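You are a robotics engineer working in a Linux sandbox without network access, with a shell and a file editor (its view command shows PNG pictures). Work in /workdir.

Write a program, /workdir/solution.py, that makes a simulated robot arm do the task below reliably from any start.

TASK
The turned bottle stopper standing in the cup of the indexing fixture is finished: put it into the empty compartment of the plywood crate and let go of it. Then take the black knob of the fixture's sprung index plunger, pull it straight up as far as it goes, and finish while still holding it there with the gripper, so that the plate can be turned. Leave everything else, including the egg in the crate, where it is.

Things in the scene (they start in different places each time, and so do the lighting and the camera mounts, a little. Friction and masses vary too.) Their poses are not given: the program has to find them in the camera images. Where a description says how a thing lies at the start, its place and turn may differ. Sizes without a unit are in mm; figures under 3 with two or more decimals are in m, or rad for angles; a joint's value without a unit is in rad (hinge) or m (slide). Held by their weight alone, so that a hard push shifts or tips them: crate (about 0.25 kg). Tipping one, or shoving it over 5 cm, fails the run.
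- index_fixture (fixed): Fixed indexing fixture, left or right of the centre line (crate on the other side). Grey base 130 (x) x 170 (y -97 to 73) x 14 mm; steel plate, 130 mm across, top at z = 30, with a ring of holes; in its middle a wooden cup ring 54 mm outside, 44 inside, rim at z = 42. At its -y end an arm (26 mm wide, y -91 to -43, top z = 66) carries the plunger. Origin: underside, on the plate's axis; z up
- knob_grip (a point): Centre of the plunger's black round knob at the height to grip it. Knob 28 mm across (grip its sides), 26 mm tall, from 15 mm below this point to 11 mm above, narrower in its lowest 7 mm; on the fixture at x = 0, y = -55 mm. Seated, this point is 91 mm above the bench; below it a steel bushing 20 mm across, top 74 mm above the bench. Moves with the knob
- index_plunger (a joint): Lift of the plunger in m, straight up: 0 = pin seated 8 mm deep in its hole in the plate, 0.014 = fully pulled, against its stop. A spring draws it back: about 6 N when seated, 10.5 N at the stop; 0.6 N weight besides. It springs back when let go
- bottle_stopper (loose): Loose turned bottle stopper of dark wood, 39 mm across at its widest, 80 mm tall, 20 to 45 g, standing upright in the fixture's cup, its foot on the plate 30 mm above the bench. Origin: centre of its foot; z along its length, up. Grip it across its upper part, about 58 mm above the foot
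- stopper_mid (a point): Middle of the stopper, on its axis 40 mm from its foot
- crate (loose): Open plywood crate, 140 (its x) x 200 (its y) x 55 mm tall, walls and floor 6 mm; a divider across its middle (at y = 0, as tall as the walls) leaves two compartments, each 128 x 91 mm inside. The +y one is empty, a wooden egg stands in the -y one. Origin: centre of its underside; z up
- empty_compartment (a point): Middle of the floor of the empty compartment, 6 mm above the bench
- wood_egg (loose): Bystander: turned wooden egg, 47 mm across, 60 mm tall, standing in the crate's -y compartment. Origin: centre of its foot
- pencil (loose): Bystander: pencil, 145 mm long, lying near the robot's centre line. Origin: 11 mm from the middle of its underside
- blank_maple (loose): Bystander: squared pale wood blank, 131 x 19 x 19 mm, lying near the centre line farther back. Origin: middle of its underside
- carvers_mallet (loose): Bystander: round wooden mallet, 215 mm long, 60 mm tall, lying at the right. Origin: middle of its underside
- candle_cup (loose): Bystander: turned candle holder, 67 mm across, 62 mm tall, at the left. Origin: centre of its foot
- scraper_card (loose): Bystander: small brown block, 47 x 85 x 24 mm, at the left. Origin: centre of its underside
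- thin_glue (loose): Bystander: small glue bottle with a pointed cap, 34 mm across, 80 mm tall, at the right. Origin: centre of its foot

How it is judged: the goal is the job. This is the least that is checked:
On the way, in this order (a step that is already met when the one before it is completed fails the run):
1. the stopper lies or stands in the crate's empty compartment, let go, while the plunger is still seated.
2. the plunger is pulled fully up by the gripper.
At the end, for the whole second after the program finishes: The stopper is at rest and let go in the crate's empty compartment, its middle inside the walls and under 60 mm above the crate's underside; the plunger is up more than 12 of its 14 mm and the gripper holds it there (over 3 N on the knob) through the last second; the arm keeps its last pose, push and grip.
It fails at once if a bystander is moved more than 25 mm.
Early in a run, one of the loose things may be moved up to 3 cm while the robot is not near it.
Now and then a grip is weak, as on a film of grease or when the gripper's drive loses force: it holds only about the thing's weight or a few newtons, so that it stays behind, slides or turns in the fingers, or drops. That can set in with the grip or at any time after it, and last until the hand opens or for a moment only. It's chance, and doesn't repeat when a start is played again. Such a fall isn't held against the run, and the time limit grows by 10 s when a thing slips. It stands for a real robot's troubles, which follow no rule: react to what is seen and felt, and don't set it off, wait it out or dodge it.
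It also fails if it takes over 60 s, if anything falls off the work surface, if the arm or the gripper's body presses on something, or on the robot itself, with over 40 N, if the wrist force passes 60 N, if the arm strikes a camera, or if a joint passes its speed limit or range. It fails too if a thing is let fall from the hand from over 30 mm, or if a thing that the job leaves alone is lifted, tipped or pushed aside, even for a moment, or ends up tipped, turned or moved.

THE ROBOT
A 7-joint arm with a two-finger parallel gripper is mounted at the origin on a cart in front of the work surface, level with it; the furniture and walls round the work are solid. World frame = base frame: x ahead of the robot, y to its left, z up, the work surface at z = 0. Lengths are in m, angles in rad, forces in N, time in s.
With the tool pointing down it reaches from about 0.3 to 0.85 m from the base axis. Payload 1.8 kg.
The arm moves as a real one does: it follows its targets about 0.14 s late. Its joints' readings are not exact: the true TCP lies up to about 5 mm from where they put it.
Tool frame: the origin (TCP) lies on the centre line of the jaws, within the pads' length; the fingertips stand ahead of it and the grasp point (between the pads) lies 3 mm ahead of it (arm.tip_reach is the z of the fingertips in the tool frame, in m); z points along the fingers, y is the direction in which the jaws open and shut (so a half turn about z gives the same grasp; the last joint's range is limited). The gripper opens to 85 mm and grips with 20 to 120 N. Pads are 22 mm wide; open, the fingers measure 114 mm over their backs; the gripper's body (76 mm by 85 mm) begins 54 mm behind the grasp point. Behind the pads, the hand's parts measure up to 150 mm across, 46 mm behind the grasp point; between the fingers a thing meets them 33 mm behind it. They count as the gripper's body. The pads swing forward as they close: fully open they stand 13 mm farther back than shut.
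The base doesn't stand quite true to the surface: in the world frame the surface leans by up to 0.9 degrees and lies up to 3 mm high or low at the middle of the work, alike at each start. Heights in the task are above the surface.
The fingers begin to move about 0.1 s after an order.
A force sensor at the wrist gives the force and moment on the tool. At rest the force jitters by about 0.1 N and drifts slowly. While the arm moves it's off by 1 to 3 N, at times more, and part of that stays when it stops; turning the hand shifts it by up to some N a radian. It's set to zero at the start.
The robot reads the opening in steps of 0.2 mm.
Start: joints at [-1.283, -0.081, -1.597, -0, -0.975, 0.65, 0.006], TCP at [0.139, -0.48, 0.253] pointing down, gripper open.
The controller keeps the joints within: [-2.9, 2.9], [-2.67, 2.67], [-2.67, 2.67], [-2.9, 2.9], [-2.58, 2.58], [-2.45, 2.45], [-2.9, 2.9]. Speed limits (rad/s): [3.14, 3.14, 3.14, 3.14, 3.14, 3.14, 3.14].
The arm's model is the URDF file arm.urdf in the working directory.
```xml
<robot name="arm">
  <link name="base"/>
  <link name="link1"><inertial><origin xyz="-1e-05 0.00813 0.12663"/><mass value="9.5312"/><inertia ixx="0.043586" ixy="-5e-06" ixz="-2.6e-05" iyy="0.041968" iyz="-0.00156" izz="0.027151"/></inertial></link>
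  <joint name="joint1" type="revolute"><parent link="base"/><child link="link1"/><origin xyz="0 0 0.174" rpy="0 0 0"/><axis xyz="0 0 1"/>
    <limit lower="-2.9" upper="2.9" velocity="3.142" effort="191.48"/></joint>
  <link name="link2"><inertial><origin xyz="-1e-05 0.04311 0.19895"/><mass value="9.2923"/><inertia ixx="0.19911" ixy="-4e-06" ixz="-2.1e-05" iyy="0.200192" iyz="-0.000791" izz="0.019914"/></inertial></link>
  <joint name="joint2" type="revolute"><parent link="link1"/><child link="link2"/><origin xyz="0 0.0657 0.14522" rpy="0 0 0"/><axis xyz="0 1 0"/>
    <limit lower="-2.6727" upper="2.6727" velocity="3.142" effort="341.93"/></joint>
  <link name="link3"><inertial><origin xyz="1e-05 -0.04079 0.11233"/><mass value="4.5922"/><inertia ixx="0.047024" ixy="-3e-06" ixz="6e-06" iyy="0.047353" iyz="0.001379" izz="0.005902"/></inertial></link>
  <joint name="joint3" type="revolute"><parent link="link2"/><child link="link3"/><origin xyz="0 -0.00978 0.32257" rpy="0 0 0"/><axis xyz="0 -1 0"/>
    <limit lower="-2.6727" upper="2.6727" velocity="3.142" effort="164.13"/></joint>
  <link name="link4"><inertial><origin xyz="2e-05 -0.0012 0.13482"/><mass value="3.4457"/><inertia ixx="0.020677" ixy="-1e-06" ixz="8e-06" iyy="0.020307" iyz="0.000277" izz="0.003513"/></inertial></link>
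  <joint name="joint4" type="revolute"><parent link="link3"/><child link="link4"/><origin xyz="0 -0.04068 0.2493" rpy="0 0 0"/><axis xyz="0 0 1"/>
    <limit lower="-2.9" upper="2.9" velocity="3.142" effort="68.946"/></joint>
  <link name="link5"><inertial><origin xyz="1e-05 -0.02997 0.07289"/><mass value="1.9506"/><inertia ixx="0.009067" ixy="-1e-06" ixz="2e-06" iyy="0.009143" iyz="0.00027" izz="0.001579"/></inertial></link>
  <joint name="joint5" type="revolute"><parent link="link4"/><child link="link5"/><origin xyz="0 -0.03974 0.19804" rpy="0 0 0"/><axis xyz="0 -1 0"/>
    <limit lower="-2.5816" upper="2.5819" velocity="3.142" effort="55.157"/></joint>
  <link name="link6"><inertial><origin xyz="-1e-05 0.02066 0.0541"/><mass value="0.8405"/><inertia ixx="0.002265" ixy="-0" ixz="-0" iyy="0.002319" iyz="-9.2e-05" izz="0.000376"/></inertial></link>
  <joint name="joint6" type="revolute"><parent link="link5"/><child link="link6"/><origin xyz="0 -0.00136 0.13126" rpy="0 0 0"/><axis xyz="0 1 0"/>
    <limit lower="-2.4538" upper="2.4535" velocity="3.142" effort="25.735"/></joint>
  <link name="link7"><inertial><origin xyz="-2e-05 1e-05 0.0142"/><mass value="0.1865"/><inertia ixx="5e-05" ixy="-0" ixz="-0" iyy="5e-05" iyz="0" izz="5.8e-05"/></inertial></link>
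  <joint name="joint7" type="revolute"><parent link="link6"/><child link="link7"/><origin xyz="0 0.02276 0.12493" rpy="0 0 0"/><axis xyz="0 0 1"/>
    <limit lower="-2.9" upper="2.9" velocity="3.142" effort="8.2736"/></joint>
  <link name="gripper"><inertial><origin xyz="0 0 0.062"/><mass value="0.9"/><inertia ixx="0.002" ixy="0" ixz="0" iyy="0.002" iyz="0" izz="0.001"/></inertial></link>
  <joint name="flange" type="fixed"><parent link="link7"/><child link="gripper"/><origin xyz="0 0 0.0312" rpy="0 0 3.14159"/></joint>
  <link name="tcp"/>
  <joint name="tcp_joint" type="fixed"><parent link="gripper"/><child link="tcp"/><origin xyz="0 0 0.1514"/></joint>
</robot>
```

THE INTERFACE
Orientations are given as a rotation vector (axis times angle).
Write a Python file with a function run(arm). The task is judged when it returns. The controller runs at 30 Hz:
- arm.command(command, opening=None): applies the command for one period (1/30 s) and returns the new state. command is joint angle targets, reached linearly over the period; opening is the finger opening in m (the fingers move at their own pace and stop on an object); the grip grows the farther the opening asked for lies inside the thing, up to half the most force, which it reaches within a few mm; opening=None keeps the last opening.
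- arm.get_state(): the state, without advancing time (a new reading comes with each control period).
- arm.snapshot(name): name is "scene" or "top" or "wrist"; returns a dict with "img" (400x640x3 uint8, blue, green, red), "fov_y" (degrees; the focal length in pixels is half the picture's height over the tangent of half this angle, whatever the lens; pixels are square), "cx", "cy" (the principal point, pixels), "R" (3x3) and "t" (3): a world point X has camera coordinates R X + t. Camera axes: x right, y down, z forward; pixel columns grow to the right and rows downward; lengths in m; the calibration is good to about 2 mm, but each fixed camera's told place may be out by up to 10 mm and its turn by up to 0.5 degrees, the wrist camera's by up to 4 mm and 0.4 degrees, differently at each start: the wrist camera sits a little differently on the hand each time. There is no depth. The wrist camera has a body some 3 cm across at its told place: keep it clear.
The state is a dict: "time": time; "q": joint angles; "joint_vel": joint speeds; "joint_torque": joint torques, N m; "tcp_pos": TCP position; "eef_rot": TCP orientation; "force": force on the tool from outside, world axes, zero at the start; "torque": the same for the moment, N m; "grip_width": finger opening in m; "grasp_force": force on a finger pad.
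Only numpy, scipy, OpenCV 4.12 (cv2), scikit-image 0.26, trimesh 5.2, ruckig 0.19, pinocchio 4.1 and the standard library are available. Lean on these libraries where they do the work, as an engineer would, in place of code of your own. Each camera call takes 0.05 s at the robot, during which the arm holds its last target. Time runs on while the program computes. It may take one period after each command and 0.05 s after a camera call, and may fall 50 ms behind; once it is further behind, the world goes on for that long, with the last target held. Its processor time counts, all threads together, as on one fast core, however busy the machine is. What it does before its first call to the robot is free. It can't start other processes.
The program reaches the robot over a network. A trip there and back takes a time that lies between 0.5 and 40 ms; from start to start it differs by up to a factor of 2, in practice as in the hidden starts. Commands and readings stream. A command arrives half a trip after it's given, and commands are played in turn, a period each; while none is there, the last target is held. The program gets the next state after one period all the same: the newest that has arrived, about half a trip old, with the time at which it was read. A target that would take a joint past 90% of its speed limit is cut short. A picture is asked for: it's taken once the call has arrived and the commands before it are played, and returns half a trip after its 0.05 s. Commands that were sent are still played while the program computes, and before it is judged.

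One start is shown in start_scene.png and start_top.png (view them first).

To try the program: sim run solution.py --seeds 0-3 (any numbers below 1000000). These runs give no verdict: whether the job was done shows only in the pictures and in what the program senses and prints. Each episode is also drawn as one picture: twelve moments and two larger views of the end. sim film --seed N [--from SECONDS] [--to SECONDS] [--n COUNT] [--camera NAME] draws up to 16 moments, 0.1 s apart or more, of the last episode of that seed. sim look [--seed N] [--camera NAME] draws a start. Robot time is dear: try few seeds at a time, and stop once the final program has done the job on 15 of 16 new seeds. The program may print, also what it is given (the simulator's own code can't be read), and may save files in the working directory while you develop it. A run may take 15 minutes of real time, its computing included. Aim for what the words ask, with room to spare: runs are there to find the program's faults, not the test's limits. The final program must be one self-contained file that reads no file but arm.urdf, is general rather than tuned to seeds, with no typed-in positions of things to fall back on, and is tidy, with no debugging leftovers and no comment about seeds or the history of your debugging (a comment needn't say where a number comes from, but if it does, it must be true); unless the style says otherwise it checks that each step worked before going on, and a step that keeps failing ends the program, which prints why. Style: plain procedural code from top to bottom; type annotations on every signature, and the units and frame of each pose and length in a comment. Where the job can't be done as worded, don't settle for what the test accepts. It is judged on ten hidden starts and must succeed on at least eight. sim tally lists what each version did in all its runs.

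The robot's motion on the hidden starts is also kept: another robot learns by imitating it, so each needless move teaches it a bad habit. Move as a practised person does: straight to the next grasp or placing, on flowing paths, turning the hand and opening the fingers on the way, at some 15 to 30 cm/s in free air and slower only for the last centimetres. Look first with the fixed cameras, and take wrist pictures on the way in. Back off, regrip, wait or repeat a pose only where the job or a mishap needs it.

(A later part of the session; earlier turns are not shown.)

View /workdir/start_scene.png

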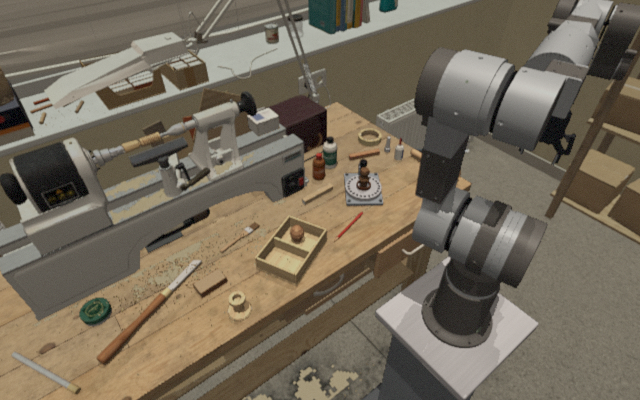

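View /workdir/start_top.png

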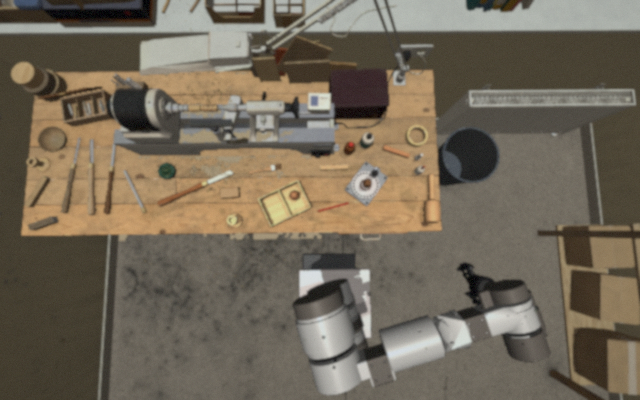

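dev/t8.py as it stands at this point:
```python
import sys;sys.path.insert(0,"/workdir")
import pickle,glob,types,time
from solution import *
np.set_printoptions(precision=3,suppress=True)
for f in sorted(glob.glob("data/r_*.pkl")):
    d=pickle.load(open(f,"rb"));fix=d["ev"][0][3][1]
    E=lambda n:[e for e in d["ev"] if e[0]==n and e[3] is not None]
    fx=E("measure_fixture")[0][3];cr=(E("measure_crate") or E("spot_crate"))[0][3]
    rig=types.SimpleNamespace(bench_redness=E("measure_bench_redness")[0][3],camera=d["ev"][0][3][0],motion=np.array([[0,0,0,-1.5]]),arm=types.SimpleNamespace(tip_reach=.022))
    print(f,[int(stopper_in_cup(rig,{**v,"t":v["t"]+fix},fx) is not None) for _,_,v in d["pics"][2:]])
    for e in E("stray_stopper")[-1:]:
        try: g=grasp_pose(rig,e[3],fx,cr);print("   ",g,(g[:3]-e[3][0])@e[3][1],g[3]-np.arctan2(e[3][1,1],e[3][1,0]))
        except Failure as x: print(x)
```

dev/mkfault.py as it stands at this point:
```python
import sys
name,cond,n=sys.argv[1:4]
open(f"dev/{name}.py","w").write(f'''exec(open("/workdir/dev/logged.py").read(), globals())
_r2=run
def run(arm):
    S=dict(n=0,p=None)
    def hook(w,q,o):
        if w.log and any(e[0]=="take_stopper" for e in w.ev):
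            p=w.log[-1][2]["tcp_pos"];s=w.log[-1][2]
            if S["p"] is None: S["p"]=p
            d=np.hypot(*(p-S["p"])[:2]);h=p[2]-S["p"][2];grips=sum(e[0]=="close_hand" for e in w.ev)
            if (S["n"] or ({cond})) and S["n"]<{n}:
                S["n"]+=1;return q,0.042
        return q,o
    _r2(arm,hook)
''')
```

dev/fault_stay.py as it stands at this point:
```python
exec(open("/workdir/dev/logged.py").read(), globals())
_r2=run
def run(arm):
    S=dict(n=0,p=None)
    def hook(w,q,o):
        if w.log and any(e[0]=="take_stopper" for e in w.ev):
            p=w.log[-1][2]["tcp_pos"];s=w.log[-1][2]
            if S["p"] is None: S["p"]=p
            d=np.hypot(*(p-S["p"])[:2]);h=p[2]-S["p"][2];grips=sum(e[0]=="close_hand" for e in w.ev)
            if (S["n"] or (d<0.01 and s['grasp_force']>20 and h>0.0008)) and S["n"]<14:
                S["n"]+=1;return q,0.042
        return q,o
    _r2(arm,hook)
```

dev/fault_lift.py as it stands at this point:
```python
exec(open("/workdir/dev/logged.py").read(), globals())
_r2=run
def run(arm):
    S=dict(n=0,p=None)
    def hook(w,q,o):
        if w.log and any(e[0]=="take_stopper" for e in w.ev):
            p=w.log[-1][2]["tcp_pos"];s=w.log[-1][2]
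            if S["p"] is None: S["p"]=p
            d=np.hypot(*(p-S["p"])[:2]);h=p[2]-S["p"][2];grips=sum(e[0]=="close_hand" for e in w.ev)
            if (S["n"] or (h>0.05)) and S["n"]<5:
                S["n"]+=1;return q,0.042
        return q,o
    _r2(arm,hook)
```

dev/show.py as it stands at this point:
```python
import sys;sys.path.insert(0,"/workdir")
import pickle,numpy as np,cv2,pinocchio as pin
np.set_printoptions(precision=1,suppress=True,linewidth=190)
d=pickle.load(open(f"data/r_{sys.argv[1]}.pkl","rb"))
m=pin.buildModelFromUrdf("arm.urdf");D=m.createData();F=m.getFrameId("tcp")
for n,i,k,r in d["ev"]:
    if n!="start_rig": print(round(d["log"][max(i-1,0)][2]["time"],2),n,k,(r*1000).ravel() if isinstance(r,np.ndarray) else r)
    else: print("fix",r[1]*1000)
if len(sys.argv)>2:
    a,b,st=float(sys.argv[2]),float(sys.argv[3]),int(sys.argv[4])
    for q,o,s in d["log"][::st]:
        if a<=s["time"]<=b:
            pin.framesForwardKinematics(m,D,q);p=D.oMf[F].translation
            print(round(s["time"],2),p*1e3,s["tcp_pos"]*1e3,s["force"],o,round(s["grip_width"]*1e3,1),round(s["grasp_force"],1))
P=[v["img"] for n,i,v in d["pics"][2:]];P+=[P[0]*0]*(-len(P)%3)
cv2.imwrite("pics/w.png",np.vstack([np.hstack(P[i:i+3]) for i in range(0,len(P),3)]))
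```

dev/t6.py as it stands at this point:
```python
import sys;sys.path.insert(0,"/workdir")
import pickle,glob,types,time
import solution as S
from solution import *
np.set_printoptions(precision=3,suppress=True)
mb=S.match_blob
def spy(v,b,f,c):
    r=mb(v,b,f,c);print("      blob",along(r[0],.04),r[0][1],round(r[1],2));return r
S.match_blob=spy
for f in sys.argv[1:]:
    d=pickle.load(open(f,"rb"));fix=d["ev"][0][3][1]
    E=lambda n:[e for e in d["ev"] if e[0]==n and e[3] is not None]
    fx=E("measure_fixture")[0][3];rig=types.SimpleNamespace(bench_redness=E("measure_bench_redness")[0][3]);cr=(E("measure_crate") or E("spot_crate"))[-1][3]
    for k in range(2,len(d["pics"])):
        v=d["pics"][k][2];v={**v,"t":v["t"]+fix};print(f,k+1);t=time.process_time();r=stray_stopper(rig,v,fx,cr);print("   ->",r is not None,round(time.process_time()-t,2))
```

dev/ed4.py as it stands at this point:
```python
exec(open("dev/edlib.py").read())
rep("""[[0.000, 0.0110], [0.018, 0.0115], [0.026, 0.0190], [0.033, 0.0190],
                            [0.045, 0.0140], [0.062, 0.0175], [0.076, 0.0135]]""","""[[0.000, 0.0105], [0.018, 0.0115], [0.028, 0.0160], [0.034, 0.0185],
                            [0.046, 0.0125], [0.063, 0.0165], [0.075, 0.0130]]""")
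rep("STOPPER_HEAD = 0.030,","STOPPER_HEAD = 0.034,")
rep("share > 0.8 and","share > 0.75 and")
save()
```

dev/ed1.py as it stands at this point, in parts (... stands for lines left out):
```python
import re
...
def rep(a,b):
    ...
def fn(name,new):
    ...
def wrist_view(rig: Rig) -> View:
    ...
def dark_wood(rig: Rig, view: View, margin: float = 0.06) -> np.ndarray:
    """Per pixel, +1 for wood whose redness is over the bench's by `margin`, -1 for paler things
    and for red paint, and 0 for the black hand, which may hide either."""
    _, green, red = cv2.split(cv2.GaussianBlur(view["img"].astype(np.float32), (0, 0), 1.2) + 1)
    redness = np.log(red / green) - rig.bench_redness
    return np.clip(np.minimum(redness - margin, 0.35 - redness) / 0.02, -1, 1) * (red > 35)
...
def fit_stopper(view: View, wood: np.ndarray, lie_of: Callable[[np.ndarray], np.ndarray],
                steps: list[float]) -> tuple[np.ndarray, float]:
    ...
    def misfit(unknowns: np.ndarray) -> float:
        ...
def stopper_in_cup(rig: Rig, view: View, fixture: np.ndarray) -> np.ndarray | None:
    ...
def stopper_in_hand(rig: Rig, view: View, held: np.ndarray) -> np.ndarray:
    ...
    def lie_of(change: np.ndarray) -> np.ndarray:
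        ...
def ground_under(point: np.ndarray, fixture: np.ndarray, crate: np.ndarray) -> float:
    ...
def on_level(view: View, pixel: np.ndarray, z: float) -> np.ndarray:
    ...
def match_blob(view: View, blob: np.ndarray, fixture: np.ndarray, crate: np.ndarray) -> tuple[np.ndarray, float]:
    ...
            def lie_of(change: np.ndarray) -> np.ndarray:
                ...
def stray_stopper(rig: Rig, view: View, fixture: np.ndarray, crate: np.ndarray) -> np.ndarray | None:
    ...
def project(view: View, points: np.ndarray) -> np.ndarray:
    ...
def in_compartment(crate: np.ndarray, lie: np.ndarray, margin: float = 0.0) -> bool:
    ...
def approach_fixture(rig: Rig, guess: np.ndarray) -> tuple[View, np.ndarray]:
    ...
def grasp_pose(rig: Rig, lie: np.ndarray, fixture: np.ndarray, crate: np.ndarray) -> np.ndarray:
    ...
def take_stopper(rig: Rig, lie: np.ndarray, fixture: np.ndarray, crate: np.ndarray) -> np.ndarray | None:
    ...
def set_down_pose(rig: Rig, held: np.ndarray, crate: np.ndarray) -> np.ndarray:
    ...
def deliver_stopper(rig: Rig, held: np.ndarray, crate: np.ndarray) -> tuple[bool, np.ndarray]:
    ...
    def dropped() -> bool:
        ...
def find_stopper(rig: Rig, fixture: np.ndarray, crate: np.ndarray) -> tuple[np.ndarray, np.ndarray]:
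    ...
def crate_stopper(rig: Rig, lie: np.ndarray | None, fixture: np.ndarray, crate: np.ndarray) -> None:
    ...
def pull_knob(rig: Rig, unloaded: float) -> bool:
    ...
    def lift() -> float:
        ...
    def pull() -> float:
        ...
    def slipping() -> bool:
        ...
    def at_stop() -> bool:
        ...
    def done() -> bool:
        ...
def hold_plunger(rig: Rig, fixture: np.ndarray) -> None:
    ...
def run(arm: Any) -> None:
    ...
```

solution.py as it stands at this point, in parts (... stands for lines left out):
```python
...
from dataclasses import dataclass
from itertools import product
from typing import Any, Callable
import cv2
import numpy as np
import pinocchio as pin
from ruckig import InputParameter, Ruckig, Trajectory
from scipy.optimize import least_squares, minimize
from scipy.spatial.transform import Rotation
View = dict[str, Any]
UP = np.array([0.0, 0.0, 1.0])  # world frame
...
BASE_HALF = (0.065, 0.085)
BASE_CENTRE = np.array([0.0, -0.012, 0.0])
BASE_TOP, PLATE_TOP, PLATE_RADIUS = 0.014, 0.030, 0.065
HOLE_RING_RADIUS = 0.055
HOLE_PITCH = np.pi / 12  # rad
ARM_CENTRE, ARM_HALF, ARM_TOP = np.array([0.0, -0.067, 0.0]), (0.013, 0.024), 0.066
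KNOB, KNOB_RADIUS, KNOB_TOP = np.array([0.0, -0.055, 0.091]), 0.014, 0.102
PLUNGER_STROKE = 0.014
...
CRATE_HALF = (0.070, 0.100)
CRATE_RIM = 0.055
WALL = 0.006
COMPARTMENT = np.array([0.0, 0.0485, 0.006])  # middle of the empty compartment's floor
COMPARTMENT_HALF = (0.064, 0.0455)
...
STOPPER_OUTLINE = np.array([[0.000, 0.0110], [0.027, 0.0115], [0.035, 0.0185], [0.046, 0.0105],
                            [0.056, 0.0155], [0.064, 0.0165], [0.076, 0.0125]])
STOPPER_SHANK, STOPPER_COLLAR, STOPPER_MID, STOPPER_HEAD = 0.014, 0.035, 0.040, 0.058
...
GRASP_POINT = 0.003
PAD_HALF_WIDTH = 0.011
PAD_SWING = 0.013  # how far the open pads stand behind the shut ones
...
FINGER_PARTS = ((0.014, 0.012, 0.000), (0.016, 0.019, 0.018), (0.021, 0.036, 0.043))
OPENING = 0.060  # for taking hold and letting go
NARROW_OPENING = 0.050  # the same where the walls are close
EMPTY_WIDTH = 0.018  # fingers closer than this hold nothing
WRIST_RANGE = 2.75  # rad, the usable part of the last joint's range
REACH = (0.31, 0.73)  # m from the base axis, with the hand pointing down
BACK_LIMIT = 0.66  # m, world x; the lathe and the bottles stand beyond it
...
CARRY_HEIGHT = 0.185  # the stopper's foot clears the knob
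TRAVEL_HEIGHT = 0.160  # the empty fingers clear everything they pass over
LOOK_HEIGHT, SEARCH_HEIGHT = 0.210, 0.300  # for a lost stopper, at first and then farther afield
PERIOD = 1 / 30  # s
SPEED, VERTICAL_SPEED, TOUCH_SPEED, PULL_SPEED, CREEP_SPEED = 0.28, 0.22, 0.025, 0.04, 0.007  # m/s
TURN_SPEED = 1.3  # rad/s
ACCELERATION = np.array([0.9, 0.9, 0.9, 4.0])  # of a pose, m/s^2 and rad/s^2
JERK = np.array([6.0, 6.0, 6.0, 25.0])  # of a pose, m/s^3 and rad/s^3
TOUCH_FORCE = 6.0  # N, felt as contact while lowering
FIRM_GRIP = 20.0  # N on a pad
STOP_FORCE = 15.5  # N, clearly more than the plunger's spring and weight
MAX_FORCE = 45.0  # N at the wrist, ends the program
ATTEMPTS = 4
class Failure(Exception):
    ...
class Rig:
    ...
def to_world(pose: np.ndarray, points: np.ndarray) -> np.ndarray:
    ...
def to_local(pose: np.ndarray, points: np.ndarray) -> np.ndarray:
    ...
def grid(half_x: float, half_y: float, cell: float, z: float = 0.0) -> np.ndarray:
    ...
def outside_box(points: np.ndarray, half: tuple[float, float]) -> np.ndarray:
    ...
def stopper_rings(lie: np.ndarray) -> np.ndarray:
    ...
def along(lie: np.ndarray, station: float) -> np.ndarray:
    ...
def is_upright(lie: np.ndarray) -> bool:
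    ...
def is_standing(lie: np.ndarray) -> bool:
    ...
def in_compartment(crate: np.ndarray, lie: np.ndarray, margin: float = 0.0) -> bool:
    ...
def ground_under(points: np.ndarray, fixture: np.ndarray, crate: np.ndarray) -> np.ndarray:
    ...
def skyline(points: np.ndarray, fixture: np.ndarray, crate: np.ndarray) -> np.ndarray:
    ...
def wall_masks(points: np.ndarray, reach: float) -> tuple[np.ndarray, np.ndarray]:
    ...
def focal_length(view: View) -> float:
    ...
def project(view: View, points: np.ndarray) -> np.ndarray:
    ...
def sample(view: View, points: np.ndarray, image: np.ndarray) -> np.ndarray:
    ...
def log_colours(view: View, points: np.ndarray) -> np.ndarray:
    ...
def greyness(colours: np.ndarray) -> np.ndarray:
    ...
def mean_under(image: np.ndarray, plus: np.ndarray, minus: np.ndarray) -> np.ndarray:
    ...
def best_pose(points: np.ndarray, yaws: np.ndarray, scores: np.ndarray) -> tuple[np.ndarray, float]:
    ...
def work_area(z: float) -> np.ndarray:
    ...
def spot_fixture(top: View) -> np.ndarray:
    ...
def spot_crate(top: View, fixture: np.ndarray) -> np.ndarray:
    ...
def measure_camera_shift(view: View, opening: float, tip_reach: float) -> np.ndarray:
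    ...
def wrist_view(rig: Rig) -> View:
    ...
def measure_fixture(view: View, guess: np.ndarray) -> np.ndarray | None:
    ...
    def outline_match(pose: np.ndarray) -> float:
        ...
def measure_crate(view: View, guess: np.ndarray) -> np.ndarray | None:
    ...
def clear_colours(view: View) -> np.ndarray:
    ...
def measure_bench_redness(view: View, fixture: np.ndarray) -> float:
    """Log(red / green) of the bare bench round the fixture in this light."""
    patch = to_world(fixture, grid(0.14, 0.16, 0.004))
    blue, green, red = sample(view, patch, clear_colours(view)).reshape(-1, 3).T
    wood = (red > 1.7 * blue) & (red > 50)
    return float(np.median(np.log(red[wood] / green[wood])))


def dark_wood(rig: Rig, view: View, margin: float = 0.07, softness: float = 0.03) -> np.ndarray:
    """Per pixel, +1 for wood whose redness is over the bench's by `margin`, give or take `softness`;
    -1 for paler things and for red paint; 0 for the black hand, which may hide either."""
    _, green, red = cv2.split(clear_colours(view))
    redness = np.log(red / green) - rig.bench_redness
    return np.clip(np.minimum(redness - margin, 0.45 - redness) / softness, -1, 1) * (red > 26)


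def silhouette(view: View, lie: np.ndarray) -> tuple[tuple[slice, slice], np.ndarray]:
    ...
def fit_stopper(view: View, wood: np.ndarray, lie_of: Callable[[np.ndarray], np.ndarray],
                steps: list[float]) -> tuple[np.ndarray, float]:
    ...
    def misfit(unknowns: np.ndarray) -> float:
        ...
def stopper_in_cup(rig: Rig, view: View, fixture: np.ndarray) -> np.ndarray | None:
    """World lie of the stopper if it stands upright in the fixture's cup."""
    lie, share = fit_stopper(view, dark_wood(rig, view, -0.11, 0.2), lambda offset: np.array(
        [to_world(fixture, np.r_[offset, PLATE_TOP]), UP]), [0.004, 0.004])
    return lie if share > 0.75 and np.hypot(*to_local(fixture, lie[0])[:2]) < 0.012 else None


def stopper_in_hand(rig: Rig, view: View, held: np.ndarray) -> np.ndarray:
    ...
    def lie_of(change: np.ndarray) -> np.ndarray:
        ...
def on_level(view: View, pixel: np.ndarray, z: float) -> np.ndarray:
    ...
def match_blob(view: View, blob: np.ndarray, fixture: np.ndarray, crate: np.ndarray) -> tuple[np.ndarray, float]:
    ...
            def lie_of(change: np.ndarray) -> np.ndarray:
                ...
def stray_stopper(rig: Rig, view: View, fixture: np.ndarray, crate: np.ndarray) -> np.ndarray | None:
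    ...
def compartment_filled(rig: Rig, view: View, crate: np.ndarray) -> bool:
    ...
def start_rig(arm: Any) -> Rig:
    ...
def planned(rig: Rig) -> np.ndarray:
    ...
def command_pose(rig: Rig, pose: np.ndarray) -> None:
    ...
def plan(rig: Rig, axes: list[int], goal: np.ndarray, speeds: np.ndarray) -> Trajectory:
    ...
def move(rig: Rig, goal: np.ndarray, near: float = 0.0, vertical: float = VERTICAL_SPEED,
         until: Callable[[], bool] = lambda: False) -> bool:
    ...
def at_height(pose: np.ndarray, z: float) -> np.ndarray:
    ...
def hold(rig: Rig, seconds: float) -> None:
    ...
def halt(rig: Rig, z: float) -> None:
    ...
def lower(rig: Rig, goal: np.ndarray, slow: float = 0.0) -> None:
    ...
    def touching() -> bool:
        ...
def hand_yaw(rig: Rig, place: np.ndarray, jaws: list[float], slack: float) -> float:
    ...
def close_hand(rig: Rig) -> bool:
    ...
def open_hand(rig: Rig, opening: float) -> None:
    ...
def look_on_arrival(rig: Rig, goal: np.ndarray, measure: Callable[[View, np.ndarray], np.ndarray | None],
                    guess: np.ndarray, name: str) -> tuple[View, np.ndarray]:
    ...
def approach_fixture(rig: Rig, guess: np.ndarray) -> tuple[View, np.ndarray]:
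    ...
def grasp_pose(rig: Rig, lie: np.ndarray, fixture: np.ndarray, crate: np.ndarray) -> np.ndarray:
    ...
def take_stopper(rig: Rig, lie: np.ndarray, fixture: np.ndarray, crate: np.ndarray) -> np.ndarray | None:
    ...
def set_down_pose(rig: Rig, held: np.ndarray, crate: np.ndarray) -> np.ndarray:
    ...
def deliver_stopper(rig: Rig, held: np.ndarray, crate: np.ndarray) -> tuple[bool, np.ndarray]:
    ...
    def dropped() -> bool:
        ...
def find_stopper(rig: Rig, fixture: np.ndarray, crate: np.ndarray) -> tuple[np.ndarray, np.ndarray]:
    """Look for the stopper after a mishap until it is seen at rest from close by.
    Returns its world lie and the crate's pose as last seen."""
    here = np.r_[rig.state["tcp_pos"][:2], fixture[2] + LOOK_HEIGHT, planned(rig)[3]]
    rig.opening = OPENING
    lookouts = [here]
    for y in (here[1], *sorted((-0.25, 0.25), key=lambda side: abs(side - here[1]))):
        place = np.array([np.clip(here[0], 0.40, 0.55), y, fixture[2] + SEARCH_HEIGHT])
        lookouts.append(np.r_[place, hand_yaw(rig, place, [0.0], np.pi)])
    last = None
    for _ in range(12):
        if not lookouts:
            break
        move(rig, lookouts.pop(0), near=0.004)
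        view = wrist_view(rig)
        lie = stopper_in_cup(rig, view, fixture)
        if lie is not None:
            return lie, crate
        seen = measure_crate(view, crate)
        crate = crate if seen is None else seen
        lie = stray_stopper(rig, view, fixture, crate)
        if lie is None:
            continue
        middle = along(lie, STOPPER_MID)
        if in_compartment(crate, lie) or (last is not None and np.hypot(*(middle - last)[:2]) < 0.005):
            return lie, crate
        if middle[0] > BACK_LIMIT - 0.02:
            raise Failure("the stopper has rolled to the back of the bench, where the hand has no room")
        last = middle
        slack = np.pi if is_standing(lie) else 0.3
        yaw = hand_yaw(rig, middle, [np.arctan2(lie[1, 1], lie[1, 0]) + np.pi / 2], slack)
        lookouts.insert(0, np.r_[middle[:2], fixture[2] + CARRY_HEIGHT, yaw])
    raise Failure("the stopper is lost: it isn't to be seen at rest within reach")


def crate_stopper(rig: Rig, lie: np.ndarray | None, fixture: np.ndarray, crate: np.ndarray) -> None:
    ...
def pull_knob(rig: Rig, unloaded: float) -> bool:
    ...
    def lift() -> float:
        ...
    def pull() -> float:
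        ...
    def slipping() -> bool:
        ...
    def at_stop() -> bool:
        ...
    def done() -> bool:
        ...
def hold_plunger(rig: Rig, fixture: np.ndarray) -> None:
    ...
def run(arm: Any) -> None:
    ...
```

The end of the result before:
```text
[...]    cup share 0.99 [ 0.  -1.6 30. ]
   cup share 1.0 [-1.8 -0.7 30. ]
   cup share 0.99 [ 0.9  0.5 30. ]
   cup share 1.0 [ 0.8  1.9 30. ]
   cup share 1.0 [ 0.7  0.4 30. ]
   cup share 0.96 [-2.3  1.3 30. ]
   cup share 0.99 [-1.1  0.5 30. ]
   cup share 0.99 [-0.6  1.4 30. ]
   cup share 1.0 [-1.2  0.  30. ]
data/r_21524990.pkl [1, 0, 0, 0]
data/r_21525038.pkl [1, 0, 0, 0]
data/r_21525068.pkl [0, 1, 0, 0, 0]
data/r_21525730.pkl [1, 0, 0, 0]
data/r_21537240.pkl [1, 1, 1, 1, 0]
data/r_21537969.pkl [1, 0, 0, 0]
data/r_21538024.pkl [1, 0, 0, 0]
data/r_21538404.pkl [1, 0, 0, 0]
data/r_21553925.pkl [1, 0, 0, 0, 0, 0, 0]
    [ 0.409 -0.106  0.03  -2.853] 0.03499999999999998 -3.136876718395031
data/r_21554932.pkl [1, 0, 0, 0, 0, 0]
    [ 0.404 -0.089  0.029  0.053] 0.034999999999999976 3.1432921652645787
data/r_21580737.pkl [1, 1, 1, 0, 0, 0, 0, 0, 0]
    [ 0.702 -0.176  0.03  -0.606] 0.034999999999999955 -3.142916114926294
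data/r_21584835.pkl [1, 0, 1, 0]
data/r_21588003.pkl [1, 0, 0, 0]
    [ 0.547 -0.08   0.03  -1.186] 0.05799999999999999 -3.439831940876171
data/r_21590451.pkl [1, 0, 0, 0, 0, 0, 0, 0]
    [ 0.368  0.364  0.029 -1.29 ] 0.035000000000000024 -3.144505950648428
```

```bash
cd /workdir; cat > dev/ed8.py <<'E'
exec(open("dev/edlib.py").read())
rep('''    lie, share = fit_stopper(view, dark_wood(rig, view, -0.11, 0.2), lambda offset: np.array(
''','''    corners = np.array([[x, y, BASE_TOP] for x in (-1, 1) for y in (-x, x)]) * [*BASE_HALF, 1] + BASE_CENTRE
    steel = cv2.fillConvexPoly(np.zeros(view["img"].shape[:2], np.uint8),
                               project(view, to_world(fixture, corners)).astype(np.int32), 1)
    # Against steel even wood paled by a sheen stands out.
    wood = np.where(steel, dark_wood(rig, view, margin=-0.11), dark_wood(rig, view, margin=0.04))
    lie, share = fit_stopper(view, wood, lambda offset: np.array(
''')
rep("margin: float = 0.07, softness: float = 0.03)","margin: float = 0.07)")
rep('''by `margin`, give or take `softness`;
    -1 for paler things and for red paint; 0 for the black hand, which may hide either."""''','''by `margin`, -1 for paler things
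    and for red paint, and 0 for the black hand, which may hide either."""''')
rep("/ softness,","/ 0.03,")
rep('''        lie = stopper_in_cup(rig, view, fixture)
        if lie is not None:
            return lie, crate
        seen =''','''        if np.hypot(*(planned(rig) - fixture)[:2]) < PLATE_RADIUS:
            lie = stopper_in_cup(rig, view, fixture)
            if lie is not None:
                return lie, crate
        seen =''')
save()
E
python3 dev/ed8.py; python3 dev/t3.py | grep cup; python3 dev/t8.py | grep data
python3 dev/mkfault.py fault_stay "True" 17; sim run dev/fault_stay.py --seeds 106; sim run dev/fault_lift.py --seeds 103,108
```

```text
   cup share 0.99 [-0.5  1.  30. ]
   cup share 1.0 [-0.5 -0.  30. ]
   cup share 1.0 [-1.3  0.4 30. ]
   cup share 0.99 [ 1.   0.2 30. ]
   cup share 1.0 [ 0.6  0.1 30. ]
   cup share 0.99 [ 0.  -1.3 30. ]
   cup share 0.99 [-2.  -1.5 30. ]
   cup share 0.99 [ 1.1 -0.2 30. ]
   cup share 1.0 [ 0.7  0.7 30. ]
   cup share 1.0 [ 1.   0.5 30. ]
   cup share 0.96 [-2.3  0.9 30. ]
   cup share 0.99 [-0.9  0.2 30. ]
   cup share 1.0 [-0.8  0.1 30. ]
   cup share 1.0 [-1.8 -0.5 30. ]
data/r_21524990.pkl [1, 0, 0, 0]
data/r_21525038.pkl [1, 0, 0, 0]
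data/r_21525068.pkl [1, 1, 0, 0, 0]
data/r_21525730.pkl [1, 0, 0, 0]
data/r_21537240.pkl [1, 1, 1, 1, 0]
data/r_21537969.pkl [1, 0, 0, 0]
data/r_21538024.pkl [1, 0, 0, 0]
data/r_21538404.pkl [1, 0, 0, 0]
data/r_21553925.pkl [1, 0, 0, 0, 0, 0, 0]
data/r_21554932.pkl [1, 0, 0, 0, 0, 0]
data/r_21580737.pkl [1, 1, 1, 0, 0, 0, 0, 0, 0]
data/r_21584835.pkl [1, 0, 0, 0]
data/r_21588003.pkl [1, 0, 0, 0]
data/r_21590451.pkl [1, 0, 0, 0, 0, 0, 0, 0]
seed 106: ran (16.77 s, 0.22 s of it while the program computed)
  peaks (forces smoothed over 0.04 s; joint_speed as a share of its limit): {'wrist_N': 21.62, 'joint_speed': 0.23}
  printed:
    the stopper slipped from the fingers; looking for it
    done: the stopper is in the crate and the plunger is held against its stop
    r_21612294.pkl pics 7 end F [  5.8  -3.2 -20.8] 0.0261
seed 106 drawn, picture: /workdir/pics/film_44_106.png
1 run
seed 103: ran (12.19 s, 0.48 s of it while the program computed)
  peaks (forces smoothed over 0.04 s; joint_speed as a share of its limit): {'wrist_N': 6.92, 'joint_speed': 0.32}
  printed:
    the stopper slipped from the fingers; looking for it
    stopped: the stopper is lost: it isn't to be seen at rest within reach
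    r_21616580.pkl pics 7 end F [-1.1 -1.7 -0.1] 0.06
seed 108: ran (23.97 s, 0.46 s of it while the program computed)
  peaks (forces smoothed over 0.04 s; joint_speed as a share of its limit): {'wrist_N': 22.89, 'joint_speed': 0.29}
  printed:
    the stopper slipped from the fingers; looking for it
    done: the stopper is in the crate and the plunger is held against its stop
    r_21618135.pkl pics 9 end F [  5.6  -2.4 -20.2] 0.0261
seed 103 drawn, picture: /workdir/pics/film_46_103.png
seed 108 drawn, picture: /workdir/pics/film_46_108.png
2 run
```

```bash
cd /workdir; python3 dev/show.py 21618135 | grep -v cup; cp pics/w.png pics/w2.png; python3 dev/show.py 21616580; python3 -c "
import cv2,numpy as np
cv2.imwrite('pics/w.png',np.vstack([cv2.imread('pics/w.png'),cv2.imread('pics/w2.png')]))"; python3 dev/t6.py data/r_21616580.pkl
```

View /workdir/pics/w.png

```text
fix [-0.   0.3  0.9]
0.34 spot_fixture 2 [492. 176.   0.   0.]
0.34 spot_crate 2 [ 508.  -238.4    1.7  436.3]
3.14 measure_fixture 3 [492.  189.6   1.7 -58.9]
3.14 measure_bench_redness 3 0.2657734453678131
4.16 lower 3 None
4.56 close_hand 3 True
4.56 take_stopper 3 [    0.    -0.    61.     0.     0. -1000.]
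4.56 set_down_pose 3 [  487.5  -194.5    68.7 -1279.6]
6.72 measure_crate 4 None
6.72 stray_stopper 4 None
7.57 measure_crate 5 None
7.57 stray_stopper 5 [ 502.3  294.    20.2 -500.5  865.7    0. ]
8.92 measure_crate 6 None
8.92 stray_stopper 6 [ 501.2  292.4   20.2 -486.9  873.4    0. ]
12.83 lower 6 None
13.13 close_hand 6 True
13.13 take_stopper 6 [   35.      0.      9.5 -1000.     -0.4    -0. ]
13.13 set_down_pose 6 [ 492.2 -196.3   35.7 -379.6]
15.93 measure_crate 7 [ 516.1 -236.9    1.7  401.4]
15.93 stopper_in_hand 7 [  37.     0.     4.4 -998.7   -0.4   51. ]
15.93 set_down_pose 7 [ 499.8 -193.4   32.4 -418.9]
17.52 lower 7 None
18.38 compartment_filled 8 True
19.82 measure_fixture 9 [491.7 188.6   2.3 -58.5]
20.64 lower 9 None
21.01 close_hand 9 True
22.64 pull_knob 9 True
fix [ 2.   0.1 -1.3]
0.38 spot_fixture 2 [ 474.9   93.8    0.  -610.9]
0.38 spot_crate 2 [ 544.1 -228.4    1.5 -349.1]
2.88 measure_fixture 3 [ 475.    81.5    1.5 -651.7]
2.88 measure_bench_redness 3 0.2435428649187088
2.88 stopper_in_cup 3 [ 474.4   82.    31.5    0.     0.  1000. ]
3.8 lower 3 None
4.2 close_hand 3 True
4.2 take_stopper 3 [    0.    -0.    61.     0.     0. -1000.]
4.2 set_down_pose 3 [  560.7  -182.8    68.5 -1865.1]
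6.33 measure_crate 4 None
6.33 stray_stopper 4 None
7.08 measure_crate 5 None
7.08 stray_stopper 5 None
8.48 measure_crate 6 None
8.48 stray_stopper 6 None
10.67 measure_crate 7 [ 546.5 -233.5    1.5 -314.2]
10.67 stray_stopper 7 None
data/r_21616580.pkl 3
      blob [0.482 0.095 0.072] [-0.266 -0.368  0.891] 0.61
      blob [0.482 0.093 0.072] [-0.255 -0.375  0.891] 0.76
      blob [0.482 0.094 0.072] [-0.254 -0.376  0.891] 0.54
   -> False 0.44
data/r_21616580.pkl 4
   -> False 0.04
data/r_21616580.pkl 5
      blob [ 0.698 -0.066  0.041] [ 0. -0.  1.] 0.63
      blob [ 0.717 -0.075  0.02 ] [-0.899  0.437  0.   ] 0.63
      blob [ 0.699 -0.066  0.041] [ 0. -0.  1.] 0.63
   -> False 0.44
data/r_21616580.pkl 6
   -> False 0.05
data/r_21616580.pkl 7
      blob [ 0.533 -0.286  0.047] [ 0. -0.  1.] 0.91
      blob [ 0.533 -0.285  0.047] [ 0. -0.  1.] 0.9
   -> False 0.28
```

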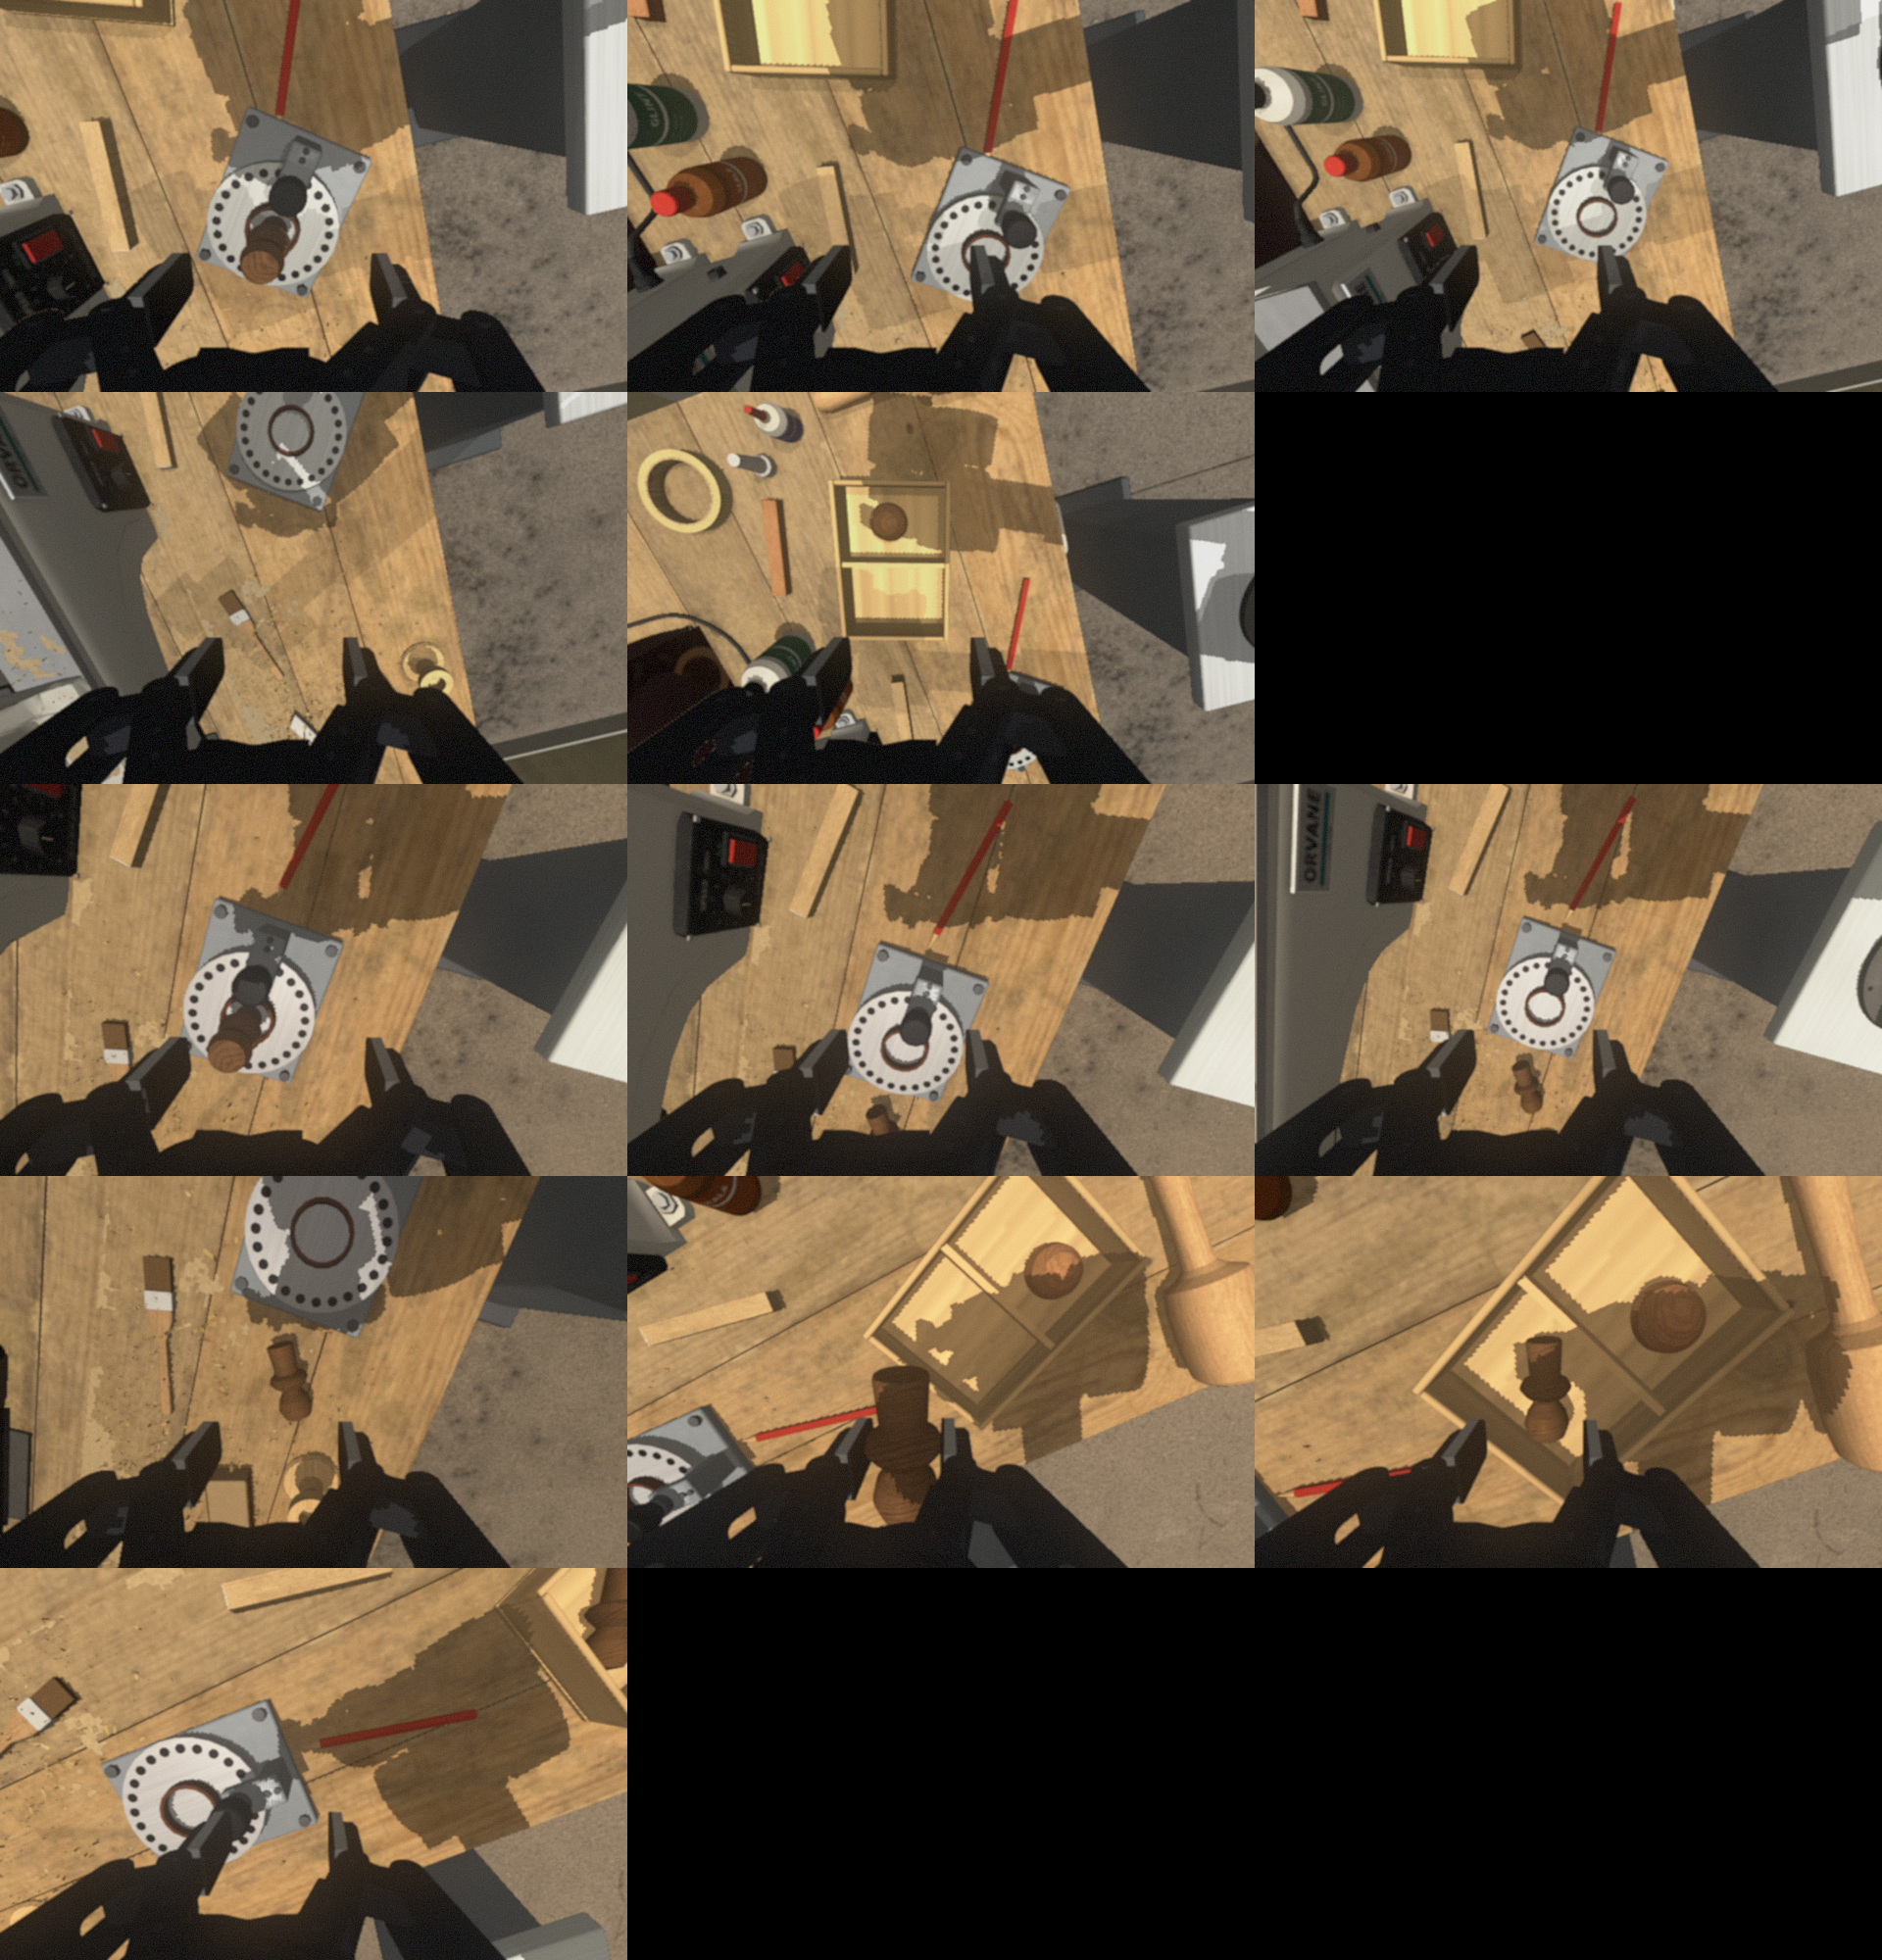

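```bash
cd /workdir; sim film --seed 103 --from 5.3 --to 7.5 --n 12 --camera scene; cat > dev/prof.py <<'E'
import sys,pickle,numpy as np,cv2
ims=[]
for f in sys.argv[1:]:
    d=pickle.load(open(f"data/r_{f}.pkl","rb"));t=np.array([s["time"] for _,_,s in d["log"]]);P=np.array([s["tcp_pos"] for _,_,s in d["log"]])
    ok=np.r_[True,np.diff(t)>1e-6];t=t[ok];P=P[ok];v=np.linalg.norm(np.diff(P,axis=0),axis=1)/np.diff(t)
    W=np.array([s["grip_width"] for _,_,s in d["log"]])[ok];Fz=np.array([s["force"][2] for _,_,s in d["log"]])[ok]
    im=np.full((400,1700,3),255,np.uint8)
    for y in(0,.1,.2,.3): cv2.line(im,(0,int(380-y*1000)),(1200,int(380-y*1000)),(210,210,210))
    L=lambda x,y,c:cv2.polylines(im,[np.c_[x,y].astype(np.int32)],False,c,1,cv2.LINE_AA)
    L(t[1:]*80,380-v*1000,(0,0,200));L(t*80,380-P[:,2]*1000,(200,0,0));L(t*80,380-W*1000,(0,150,0));L(t*80,280-Fz*3,(0,0,0))
    L(1450-P[:,1]*500,390-P[:,2]*500,(200,0,0));L(1450-P[:,1]*500,320-P[:,0]*500,(0,0,0));ims.append(im)
cv2.imwrite("pics/w.png",np.vstack(ims))
E
python3 dev/prof.py 21538404 21537969 21612294
```

View /workdir/pics/w.png

```text
picture: /workdir/pics/part_1_103.png
```

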